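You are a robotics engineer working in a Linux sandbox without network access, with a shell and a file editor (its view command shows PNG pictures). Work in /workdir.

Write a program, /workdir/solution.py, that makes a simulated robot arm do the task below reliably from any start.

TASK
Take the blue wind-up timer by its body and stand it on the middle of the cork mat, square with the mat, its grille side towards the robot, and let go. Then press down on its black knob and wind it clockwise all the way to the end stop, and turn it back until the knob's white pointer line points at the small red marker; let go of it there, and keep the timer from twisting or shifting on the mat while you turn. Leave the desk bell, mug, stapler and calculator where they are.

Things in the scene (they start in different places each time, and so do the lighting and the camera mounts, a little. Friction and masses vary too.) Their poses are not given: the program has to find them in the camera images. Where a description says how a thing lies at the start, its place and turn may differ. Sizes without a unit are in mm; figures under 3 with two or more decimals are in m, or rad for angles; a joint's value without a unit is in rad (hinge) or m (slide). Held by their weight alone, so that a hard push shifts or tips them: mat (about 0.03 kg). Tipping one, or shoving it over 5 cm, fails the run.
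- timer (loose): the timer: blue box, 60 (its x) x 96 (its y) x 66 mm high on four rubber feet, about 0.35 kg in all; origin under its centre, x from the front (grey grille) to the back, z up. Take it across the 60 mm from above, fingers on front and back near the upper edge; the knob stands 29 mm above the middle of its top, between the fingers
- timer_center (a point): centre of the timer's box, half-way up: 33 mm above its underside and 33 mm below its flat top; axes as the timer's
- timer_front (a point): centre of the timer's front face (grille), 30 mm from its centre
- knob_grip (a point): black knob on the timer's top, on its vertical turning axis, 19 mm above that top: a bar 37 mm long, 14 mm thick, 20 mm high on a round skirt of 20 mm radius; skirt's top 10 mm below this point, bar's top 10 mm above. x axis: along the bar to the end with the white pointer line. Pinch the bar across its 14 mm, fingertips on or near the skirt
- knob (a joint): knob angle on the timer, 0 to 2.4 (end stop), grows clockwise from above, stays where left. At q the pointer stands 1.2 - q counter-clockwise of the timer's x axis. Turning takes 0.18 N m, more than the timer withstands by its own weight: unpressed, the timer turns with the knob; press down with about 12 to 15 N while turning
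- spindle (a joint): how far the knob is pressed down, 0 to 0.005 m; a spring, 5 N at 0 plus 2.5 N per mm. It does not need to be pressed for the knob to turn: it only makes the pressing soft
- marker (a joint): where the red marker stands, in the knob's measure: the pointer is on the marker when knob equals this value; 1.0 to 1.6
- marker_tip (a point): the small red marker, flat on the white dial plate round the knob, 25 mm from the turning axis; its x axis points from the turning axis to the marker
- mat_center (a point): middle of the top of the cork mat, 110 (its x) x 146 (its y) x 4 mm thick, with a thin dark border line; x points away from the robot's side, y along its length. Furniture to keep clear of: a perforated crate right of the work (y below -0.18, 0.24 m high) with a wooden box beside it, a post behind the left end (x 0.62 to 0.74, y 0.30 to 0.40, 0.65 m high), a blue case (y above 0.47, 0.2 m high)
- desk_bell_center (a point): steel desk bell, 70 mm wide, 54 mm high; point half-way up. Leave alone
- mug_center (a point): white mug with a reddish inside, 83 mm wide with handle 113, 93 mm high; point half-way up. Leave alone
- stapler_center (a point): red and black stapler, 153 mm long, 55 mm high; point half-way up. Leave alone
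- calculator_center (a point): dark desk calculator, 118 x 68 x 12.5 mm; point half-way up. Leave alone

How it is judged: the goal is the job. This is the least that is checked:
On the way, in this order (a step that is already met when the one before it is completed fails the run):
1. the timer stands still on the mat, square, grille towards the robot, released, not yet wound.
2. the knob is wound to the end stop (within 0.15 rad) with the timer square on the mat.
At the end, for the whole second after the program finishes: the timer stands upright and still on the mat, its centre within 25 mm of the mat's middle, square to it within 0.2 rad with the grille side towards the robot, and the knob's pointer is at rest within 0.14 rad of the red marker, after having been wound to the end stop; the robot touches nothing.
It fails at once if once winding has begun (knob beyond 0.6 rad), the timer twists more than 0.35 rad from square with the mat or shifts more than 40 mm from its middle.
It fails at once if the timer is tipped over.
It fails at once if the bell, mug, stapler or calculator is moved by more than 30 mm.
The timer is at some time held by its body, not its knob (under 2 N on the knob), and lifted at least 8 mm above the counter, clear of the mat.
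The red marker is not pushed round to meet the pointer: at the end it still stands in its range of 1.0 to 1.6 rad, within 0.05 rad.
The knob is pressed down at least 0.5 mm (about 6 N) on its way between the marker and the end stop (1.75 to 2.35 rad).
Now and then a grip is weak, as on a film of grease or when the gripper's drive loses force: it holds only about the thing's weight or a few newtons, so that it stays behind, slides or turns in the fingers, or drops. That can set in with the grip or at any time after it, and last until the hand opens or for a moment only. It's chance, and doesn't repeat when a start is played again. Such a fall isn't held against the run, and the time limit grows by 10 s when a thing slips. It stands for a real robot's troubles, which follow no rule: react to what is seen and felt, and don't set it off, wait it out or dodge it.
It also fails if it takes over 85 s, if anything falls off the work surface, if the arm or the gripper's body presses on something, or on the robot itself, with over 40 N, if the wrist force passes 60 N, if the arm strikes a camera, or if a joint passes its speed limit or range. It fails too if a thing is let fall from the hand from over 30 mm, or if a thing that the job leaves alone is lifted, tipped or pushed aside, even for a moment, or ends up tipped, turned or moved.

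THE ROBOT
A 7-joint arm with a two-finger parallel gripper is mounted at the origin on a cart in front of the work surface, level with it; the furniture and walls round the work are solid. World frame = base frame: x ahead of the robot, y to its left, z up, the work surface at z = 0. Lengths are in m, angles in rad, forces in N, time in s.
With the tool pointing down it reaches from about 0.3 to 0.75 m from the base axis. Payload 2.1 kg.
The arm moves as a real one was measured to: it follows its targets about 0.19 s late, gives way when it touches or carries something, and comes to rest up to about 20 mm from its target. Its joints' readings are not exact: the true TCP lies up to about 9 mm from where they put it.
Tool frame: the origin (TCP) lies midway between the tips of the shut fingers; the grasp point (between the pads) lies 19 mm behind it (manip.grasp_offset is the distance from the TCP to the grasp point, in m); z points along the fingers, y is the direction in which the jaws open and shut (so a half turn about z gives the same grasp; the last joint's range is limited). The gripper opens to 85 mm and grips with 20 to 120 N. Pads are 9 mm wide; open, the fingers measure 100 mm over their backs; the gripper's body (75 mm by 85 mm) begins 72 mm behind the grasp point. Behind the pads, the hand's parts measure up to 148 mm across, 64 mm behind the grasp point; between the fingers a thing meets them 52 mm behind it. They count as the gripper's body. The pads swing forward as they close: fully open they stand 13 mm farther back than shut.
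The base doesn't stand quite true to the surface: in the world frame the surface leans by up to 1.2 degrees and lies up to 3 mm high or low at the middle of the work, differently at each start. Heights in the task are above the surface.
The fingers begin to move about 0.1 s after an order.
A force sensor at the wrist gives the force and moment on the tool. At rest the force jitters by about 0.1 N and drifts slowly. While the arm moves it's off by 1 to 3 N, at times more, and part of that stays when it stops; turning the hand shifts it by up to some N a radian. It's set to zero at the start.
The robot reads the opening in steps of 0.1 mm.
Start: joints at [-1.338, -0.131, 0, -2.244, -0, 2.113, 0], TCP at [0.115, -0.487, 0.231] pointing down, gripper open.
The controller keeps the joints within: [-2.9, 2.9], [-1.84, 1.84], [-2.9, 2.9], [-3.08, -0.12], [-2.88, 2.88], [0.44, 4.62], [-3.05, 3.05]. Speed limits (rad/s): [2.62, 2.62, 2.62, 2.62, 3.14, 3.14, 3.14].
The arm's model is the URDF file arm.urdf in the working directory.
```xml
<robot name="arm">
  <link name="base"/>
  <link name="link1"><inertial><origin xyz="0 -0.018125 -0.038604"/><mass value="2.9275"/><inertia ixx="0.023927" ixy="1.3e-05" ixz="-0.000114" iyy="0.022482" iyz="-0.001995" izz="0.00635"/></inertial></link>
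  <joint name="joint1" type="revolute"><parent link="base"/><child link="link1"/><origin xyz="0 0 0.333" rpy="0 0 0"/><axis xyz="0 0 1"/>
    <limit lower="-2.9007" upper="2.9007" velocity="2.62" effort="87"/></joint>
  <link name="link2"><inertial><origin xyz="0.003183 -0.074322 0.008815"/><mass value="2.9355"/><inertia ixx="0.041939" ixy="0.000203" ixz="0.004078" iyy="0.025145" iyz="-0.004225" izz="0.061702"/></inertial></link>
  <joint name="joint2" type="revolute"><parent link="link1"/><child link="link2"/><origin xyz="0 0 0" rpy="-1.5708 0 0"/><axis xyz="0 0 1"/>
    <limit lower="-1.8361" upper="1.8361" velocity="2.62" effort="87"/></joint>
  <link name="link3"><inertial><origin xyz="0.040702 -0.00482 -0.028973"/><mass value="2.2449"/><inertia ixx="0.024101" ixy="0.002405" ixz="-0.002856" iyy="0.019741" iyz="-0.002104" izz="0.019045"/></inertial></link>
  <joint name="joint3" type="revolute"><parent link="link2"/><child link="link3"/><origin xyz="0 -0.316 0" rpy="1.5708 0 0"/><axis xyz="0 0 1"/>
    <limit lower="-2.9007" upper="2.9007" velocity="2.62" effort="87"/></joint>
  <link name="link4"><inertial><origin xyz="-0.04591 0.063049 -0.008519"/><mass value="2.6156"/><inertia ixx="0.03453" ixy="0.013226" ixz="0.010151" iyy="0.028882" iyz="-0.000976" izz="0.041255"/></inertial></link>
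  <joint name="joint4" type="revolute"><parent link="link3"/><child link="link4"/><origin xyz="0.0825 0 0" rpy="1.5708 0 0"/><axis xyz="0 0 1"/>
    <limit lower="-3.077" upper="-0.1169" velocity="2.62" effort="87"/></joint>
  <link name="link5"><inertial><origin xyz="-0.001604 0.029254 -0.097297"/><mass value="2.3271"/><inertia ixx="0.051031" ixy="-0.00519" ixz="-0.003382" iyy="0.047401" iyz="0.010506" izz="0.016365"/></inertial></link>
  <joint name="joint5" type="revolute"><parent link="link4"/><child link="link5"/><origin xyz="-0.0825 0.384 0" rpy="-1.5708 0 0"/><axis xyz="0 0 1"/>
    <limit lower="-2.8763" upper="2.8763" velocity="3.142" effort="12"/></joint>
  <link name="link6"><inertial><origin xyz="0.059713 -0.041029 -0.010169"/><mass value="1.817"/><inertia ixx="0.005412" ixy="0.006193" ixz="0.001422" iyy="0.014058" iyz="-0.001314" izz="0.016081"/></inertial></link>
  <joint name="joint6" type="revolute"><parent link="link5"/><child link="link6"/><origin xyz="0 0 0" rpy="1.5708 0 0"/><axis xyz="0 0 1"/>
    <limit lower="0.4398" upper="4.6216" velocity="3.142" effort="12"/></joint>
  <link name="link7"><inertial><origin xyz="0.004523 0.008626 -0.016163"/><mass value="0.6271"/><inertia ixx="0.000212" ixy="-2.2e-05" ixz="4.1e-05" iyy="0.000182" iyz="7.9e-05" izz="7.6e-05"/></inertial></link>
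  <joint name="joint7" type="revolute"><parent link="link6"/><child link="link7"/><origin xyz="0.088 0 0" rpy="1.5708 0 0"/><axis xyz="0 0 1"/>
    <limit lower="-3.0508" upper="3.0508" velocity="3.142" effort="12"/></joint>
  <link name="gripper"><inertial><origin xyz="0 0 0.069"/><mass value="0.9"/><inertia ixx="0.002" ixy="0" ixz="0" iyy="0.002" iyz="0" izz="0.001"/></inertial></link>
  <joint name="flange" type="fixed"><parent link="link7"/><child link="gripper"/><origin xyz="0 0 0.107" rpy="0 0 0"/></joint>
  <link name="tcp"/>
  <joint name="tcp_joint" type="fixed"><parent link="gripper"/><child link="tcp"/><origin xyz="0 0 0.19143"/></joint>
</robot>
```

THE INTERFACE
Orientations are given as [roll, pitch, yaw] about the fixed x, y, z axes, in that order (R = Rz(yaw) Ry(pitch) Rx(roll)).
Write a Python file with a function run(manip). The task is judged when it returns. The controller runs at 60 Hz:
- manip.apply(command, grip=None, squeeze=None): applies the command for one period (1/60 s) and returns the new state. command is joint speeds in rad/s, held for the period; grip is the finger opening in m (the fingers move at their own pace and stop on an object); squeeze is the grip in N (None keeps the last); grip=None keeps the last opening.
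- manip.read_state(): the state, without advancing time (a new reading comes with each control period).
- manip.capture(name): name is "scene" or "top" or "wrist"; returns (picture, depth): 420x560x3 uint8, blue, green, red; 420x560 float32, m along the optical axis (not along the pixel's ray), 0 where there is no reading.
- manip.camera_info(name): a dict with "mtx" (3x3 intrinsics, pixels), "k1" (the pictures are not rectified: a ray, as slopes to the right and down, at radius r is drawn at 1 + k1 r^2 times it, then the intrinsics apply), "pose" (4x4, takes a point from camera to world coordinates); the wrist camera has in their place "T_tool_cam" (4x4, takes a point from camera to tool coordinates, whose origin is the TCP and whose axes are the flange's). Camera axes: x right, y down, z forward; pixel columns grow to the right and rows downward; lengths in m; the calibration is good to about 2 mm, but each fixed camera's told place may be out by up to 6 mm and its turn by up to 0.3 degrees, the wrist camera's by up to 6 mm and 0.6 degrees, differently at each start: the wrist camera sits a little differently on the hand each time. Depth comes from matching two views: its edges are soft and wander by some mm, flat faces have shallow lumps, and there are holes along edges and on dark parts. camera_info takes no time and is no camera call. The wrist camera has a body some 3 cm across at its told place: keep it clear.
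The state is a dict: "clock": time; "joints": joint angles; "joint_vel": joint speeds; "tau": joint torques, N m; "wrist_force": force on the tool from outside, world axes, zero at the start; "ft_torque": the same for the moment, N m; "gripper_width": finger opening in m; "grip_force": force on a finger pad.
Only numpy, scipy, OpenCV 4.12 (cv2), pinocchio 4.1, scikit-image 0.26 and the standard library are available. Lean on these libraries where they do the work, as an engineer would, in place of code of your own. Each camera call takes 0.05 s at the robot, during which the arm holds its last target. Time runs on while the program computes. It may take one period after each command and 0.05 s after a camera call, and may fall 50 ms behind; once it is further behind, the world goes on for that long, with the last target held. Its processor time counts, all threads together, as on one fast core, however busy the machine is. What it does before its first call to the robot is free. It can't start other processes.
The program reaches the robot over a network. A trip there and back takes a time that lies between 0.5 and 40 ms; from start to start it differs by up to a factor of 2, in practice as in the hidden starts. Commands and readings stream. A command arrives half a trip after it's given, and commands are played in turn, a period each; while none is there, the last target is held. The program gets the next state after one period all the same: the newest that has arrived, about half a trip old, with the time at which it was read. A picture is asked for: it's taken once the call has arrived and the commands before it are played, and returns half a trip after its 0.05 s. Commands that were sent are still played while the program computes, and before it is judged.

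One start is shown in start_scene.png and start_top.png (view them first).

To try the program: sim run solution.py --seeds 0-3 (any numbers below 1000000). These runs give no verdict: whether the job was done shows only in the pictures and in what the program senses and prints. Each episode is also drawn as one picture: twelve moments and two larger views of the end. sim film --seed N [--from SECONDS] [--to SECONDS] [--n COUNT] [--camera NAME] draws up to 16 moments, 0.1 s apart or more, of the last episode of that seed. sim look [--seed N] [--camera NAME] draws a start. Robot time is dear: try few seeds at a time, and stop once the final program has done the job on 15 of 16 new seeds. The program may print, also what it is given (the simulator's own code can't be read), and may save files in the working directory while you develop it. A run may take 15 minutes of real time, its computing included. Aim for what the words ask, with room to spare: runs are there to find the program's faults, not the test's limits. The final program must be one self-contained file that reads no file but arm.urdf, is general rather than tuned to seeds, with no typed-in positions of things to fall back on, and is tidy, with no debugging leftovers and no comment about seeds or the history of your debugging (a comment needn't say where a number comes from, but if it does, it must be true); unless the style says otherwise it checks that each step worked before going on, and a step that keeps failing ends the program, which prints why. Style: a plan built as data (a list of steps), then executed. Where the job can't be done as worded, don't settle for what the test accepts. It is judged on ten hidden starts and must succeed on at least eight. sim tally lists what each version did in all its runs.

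View /workdir/start_scene.png

View /workdir/start_top.png

```bash
cd /workdir; ls -la; sim --help; sim run --help; sim look --help; sim film --help; nproc
```

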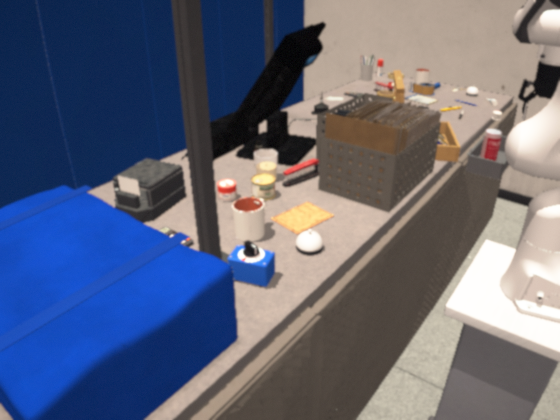

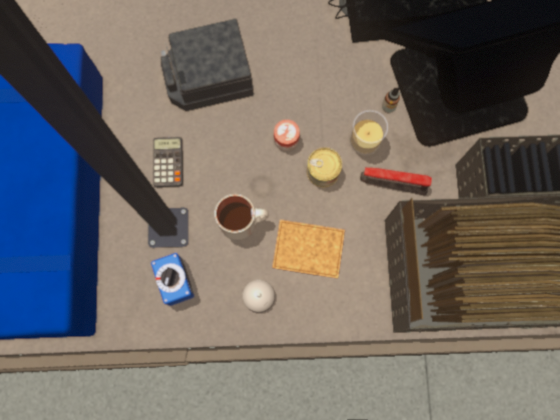

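```text
total 588
drwxr-xr-x  3 agent agent   4096 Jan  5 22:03 .
drwxr-xr-x 23 root  root    4096 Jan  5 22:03 ..
-rw-r--r--  1 agent agent   3549 Jan  1  1970 arm.urdf
drwxr-xr-x  2 agent agent   4096 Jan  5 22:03 pics
-rw-r--r--  1 agent agent 313991 Jan  1  1970 start_scene.png
-rw-r--r--  1 agent agent 268428 Jan  1  1970 start_top.png
usage: sim [-h] {run,look,film,tally} ...

positional arguments:
  {run,look,film,tally}

options:
  -h, --help            show this help message and exit
usage: sim run [-h] [--seeds SEEDS] [--film] program

positional arguments:
  program

options:
  -h, --help     show this help message and exit
  --seeds SEEDS
  --film
usage: sim look [-h] [--seed SEED] [--camera CAMERA]

options:
  -h, --help       show this help message and exit
  --seed SEED
  --camera CAMERA
usage: sim film [-h] [--seed SEED] [--from START] [--to STOP] [--n N]
                [--camera CAMERA]

options:
  -h, --help       show this help message and exit
  --seed SEED
  --from START
  --to STOP
  --n N
  --camera CAMERA
4
```

```bash
cd /workdir; for s in 1 2 3 4 5 6 7 8; do sim look --seed $s --camera top; done; sim look --seed 1 --camera wrist; sim look --seed 1; ls pics; cat arm.urdf | head -5; python3 -c "import cv2,pinocchio,matplotlib"
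```

```text
picture: /workdir/pics/look_1.png
picture: /workdir/pics/look_2.png
picture: /workdir/pics/look_3.png
picture: /workdir/pics/look_4.png
picture: /workdir/pics/look_5.png
picture: /workdir/pics/look_6.png
picture: /workdir/pics/look_7.png
picture: /workdir/pics/look_8.png
picture: /workdir/pics/look_9.png
picture: /workdir/pics/look_10.png
look_1.png
look_10.png
look_2.png
look_3.png
look_4.png
look_5.png
look_6.png
look_7.png
look_8.png
look_9.png
<robot name="arm">
  <link name="base"/>
  <link name="link1"><inertial><origin xyz="0 -0.018125 -0.038604"/><mass value="2.9275"/><inertia ixx="0.023927" ixy="1.3e-05" ixz="-0.000114" iyy="0.022482" iyz="-0.001995" izz="0.00635"/></inertial></link>
  <joint name="joint1" type="revolute"><parent link="base"/><child link="link1"/><origin xyz="0 0 0.333" rpy="0 0 0"/><axis xyz="0 0 1"/>
    <limit lower="-2.9007" upper="2.9007" velocity="2.62" effort="87"/></joint>
Traceback (most recent call last):
  File "<string>", line 1, in <module>
    import cv2,pinocchio,matplotlib
ModuleNotFoundError: No module named 'matplotlib'
```

```bash
cd /workdir; python3 -c "
import cv2,numpy as np
im=[cv2.imread(f'pics/look_{i}.png') for i in range(1,10)]
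print(im[0].shape)
cv2.imwrite('m.png',np.vstack([np.hstack(im[i:i+3]) for i in (0,3,6)]))"
```

View /workdir/m.png

```text
(420, 560, 3)
```

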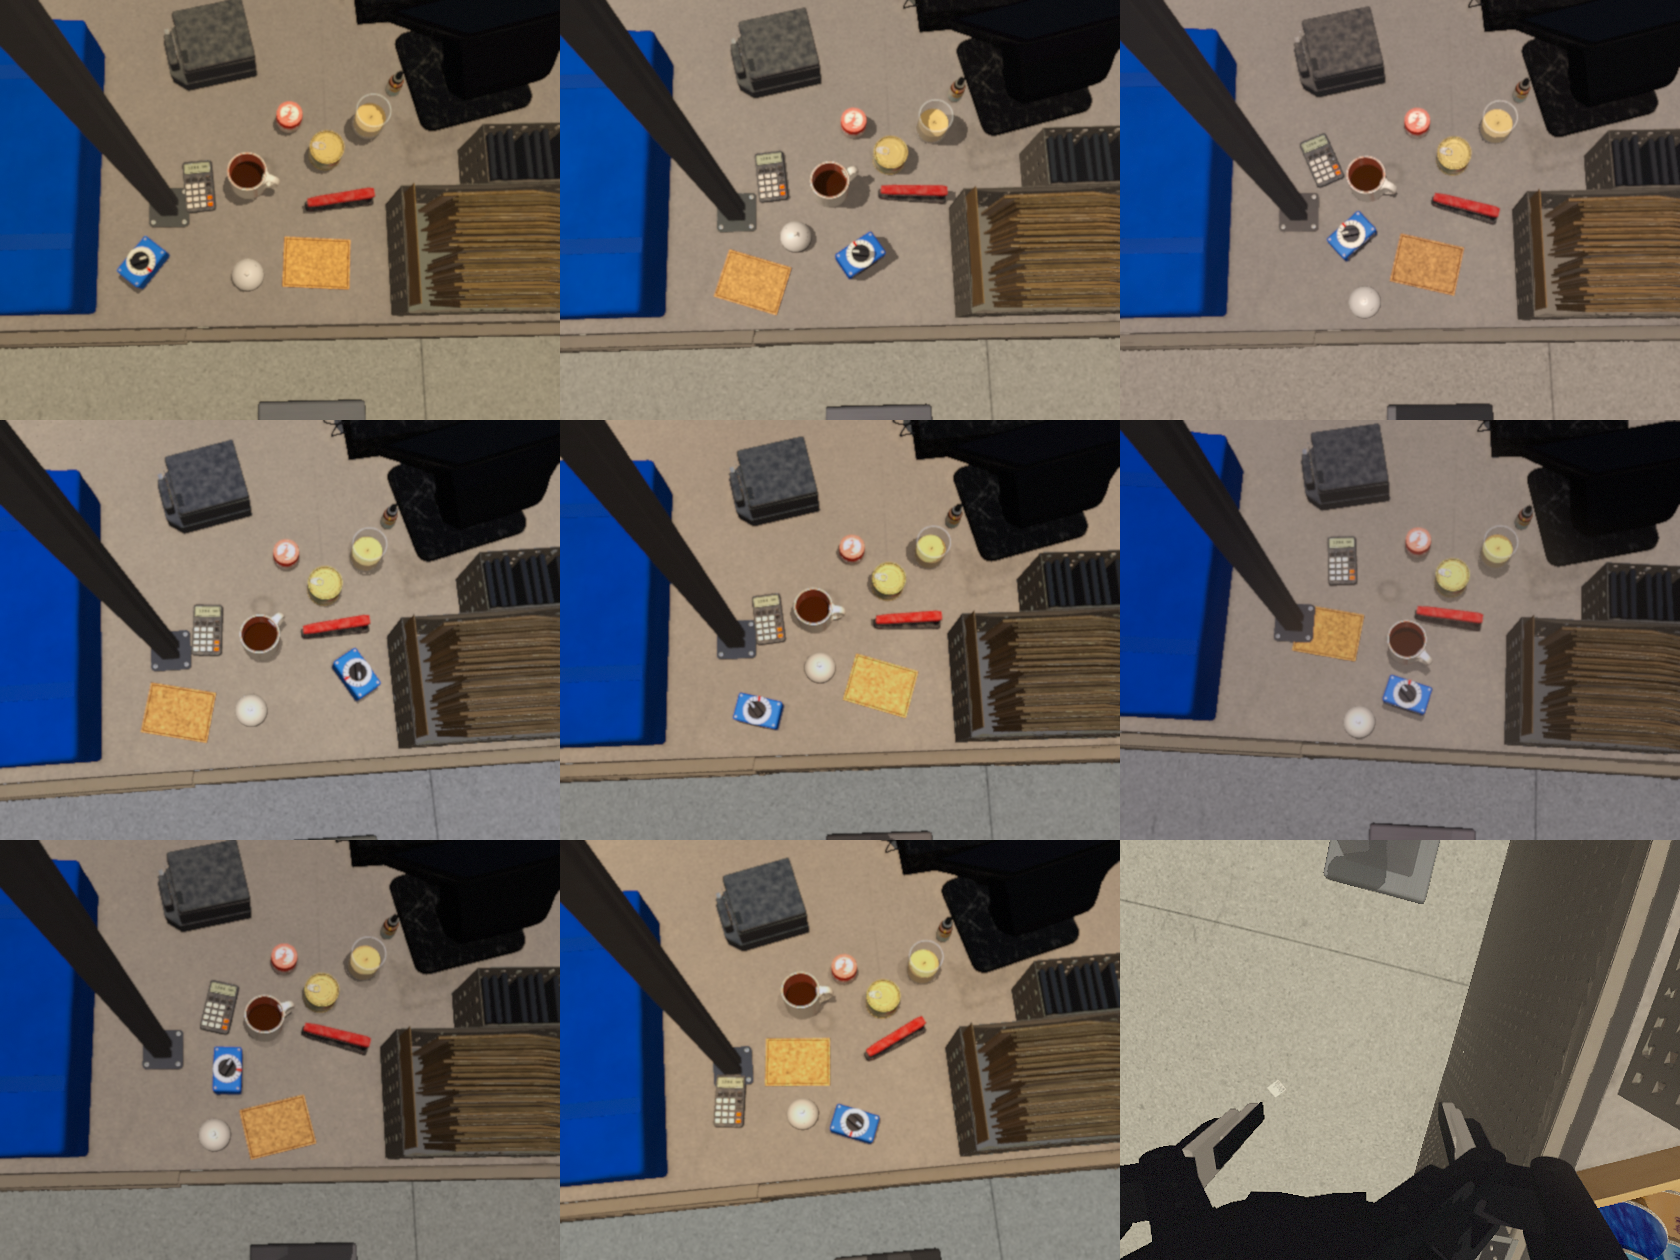

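```bash
cd /workdir; mkdir -p d; cat > p0.py <<'E'
import numpy as np, pickle, time
def run(manip):
    np.set_printoptions(precision=4,suppress=True)
    o={}
    for n in ("scene","top","wrist"):
        i=manip.camera_info(n); print(n,i); o[n]=(i,manip.capture(n))
    print(manip.read_state(), manip.grasp_offset, [a for a in dir(manip) if a[0]!='_'])
    o['s']=manip.read_state()
    pickle.dump(o,open('d/p0_%d.pkl'%int(abs(o['top'][0]['pose'][0,3])*1e6),'wb'))
E
sim run p0.py --seeds 6; ls d
```

```text
seed 6: ran (1.48 s)
  peaks (forces smoothed over 0.04 s; joint_speed as a share of its limit): {'wrist_N': 0.07, 'joint_speed': 0.0}
  printed:
    scene {'mtx': array([[450.3394,   0.    , 272.7671],
           [  0.    , 450.3394, 204.7371],
           [  0.    ,   0.    ,   1.    ]]), 'k1': -0.13808018828100307, 'pose': array([[-0.7887, -0.2988,  0.5373,  0.0171],
           [-0.6147,  0.3987, -0.6806,  0.9548],
           [-0.0109, -0.867 , -0.4981,  0.7019],
           [ 0.    ,  0.    ,  0.    ,  1.    ]])}
    top {'mtx': array([[622.8603,   0.    , 277.2208],
           [  0.    , 622.8603, 214.2171],
           [  0.    ,   0.    ,   1.    ]]), 'k1': 0.019842860538055163, 'pose': array([[ 0.0578, -0.9802,  0.1893,  0.3913],
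           [-0.9983, -0.0572,  0.0084,  0.1014],
           [ 0.0026, -0.1894, -0.9819,  1.3929],
           [ 0.    ,  0.    ,  0.    ,  1.    ]])}
    wrist {'mtx': array([[348.0594,   0.    , 281.6291],
           [  0.    , 348.0594, 209.9577],
           [  0.    ,   0.    ,   1.    ]]), 'k1': -0.06119847802090647, 'T_tool_cam': array([[ 0.0001,  0.9726,  0.2325, -0.0644],
           [-1.    ,  0.0001, -0.0001, -0.0225],
           [-0.0001, -0.2325,  0.9726, -0.1706],
           [ 0.    ,  0.    ,  0.    ,  1.    ]])}
    {'clock': 0.1833, 'joints': array([-1.338 , -0.1266, -0.    , -2.2433,  0.    ,  2.1128,  0.    ]), 'joint_vel': array([ 0.0004,  0.0002, -0.0002,  0.0017,  0.0004, -0.0001, -0.0014]), 'tau': array([  0.351 , -26.8997,   0.2339,  23.5556,   0.6951,   2.5079,
            -0.0095]), 'wrist_force': array([-0.0596,  0.1012,  0.021 ]), 'ft_torque': array([-0.0118, -0.0045,  0.0158]), 'grip_force': 0.0, 'gripper_width': 0.085344} 0.0187 ['Unreachable', 'apply', 'camera_info', 'capture', 'grasp_offset', 'read_state']
1 run
p0_391293.pkl
```

```bash
cd /workdir; cat > a0.py <<'E'
import pickle,glob,numpy as np,cv2
o=pickle.load(open(glob.glob('d/p0*')[0],'rb'))
def cloud(i,d,T):
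    K=i['mtx'];v,u=np.mgrid[:420,:560]
    x=(u-K[0,2])/K[0,0];y=(v-K[1,2])/K[1,1];a,b=x,y
    for _ in range(8):
        f=1+i['k1']*(a*a+b*b);a,b=x/f,y/f
    return np.dstack([a*d,b*d,d])@T[:3,:3].T+T[:3,3]
out=[]
for n in('top','scene'):
    i,(im,d)=o[n];P=cloud(i,d,i['pose'])[d>0];c=im[d>0]
    r=((1.1-P[:,0])/.003).astype(int);cc=((.7-P[:,1])/.003).astype(int)
    ok=(r>=0)&(r<330)&(cc>=0)&(cc<470);idx=np.argsort(P[:,2]);idx=idx[ok[idx]]
    H=np.zeros((330,470),np.uint8);C=np.zeros((330,470,3),np.uint8)
    H[r[idx],cc[idx]]=np.clip((P[idx,2]+.03)/.33*255,1,255);C[r[idx],cc[idx]]=c[idx]
    H=cv2.applyColorMap(H,cv2.COLORMAP_TURBO)
    for I in(H,C):
      for x in np.arange(.2,1.1,.1):
        for y in np.arange(-.6,.7,.1): cv2.circle(I,(int((.7-y)/.003),int((1.1-x)/.003)),2 if abs(y)<.01 or abs(x-.5)<.01 else 1,(255,255,255),-1)
    out.append(np.hstack([H,C]))
    m=(P[:,2]>.1)&(P[:,1]>.2)&(P[:,1]<.44)&(P[:,0]>.5)&(P[:,0]<.8)
    for z in np.arange(.1,1,.1):
        mm=m&(abs(P[:,2]-z)<.05)
        if mm.sum()>5: print(n,round(z,1),np.percentile(P[mm,:2],[2,98],axis=0).round(3).tolist())
    m=(P[:,1]<-.15)&(P[:,1]>-.6)&(P[:,0]>.3)&(P[:,0]<.7)&(P[:,2]>.15);print(np.percentile(P[m],[.5,99.5],axis=0))
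cv2.imwrite('m.png',cv2.resize(np.vstack(out),None,fx=1.7,fy=1.7))
E
python3 a0.py
```

View /workdir/m.png

```text
top 0.1 [[0.65, 0.327], [0.722, 0.382]]
top 0.2 [[0.655, 0.325], [0.697, 0.365]]
top 0.3 [[0.657, 0.326], [0.692, 0.355]]
top 0.4 [[0.656, 0.326], [0.691, 0.362]]
top 0.5 [[0.656, 0.324], [0.771, 0.401]]
top 0.6 [[0.655, 0.329], [0.723, 0.398]]
top 0.7 [[0.659, 0.327], [0.709, 0.378]]
top 0.8 [[0.661, 0.328], [0.702, 0.37]]
top 0.9 [[0.661, 0.328], [0.683, 0.362]]
[[ 0.43174546 -0.44053853  0.15189425]
 [ 0.69764093 -0.21253466  0.24029713]]
scene 0.1 [[0.654, 0.303], [0.72, 0.382]]
scene 0.2 [[0.654, 0.324], [0.716, 0.376]]
scene 0.3 [[0.657, 0.326], [0.703, 0.374]]
scene 0.4 [[0.655, 0.316], [0.707, 0.374]]
scene 0.5 [[0.658, 0.312], [0.729, 0.373]]
scene 0.6 [[0.66, 0.312], [0.724, 0.373]]
[[ 0.42876409 -0.54482356  0.15152568]
 [ 0.68188781 -0.15156846  0.25527104]]
```

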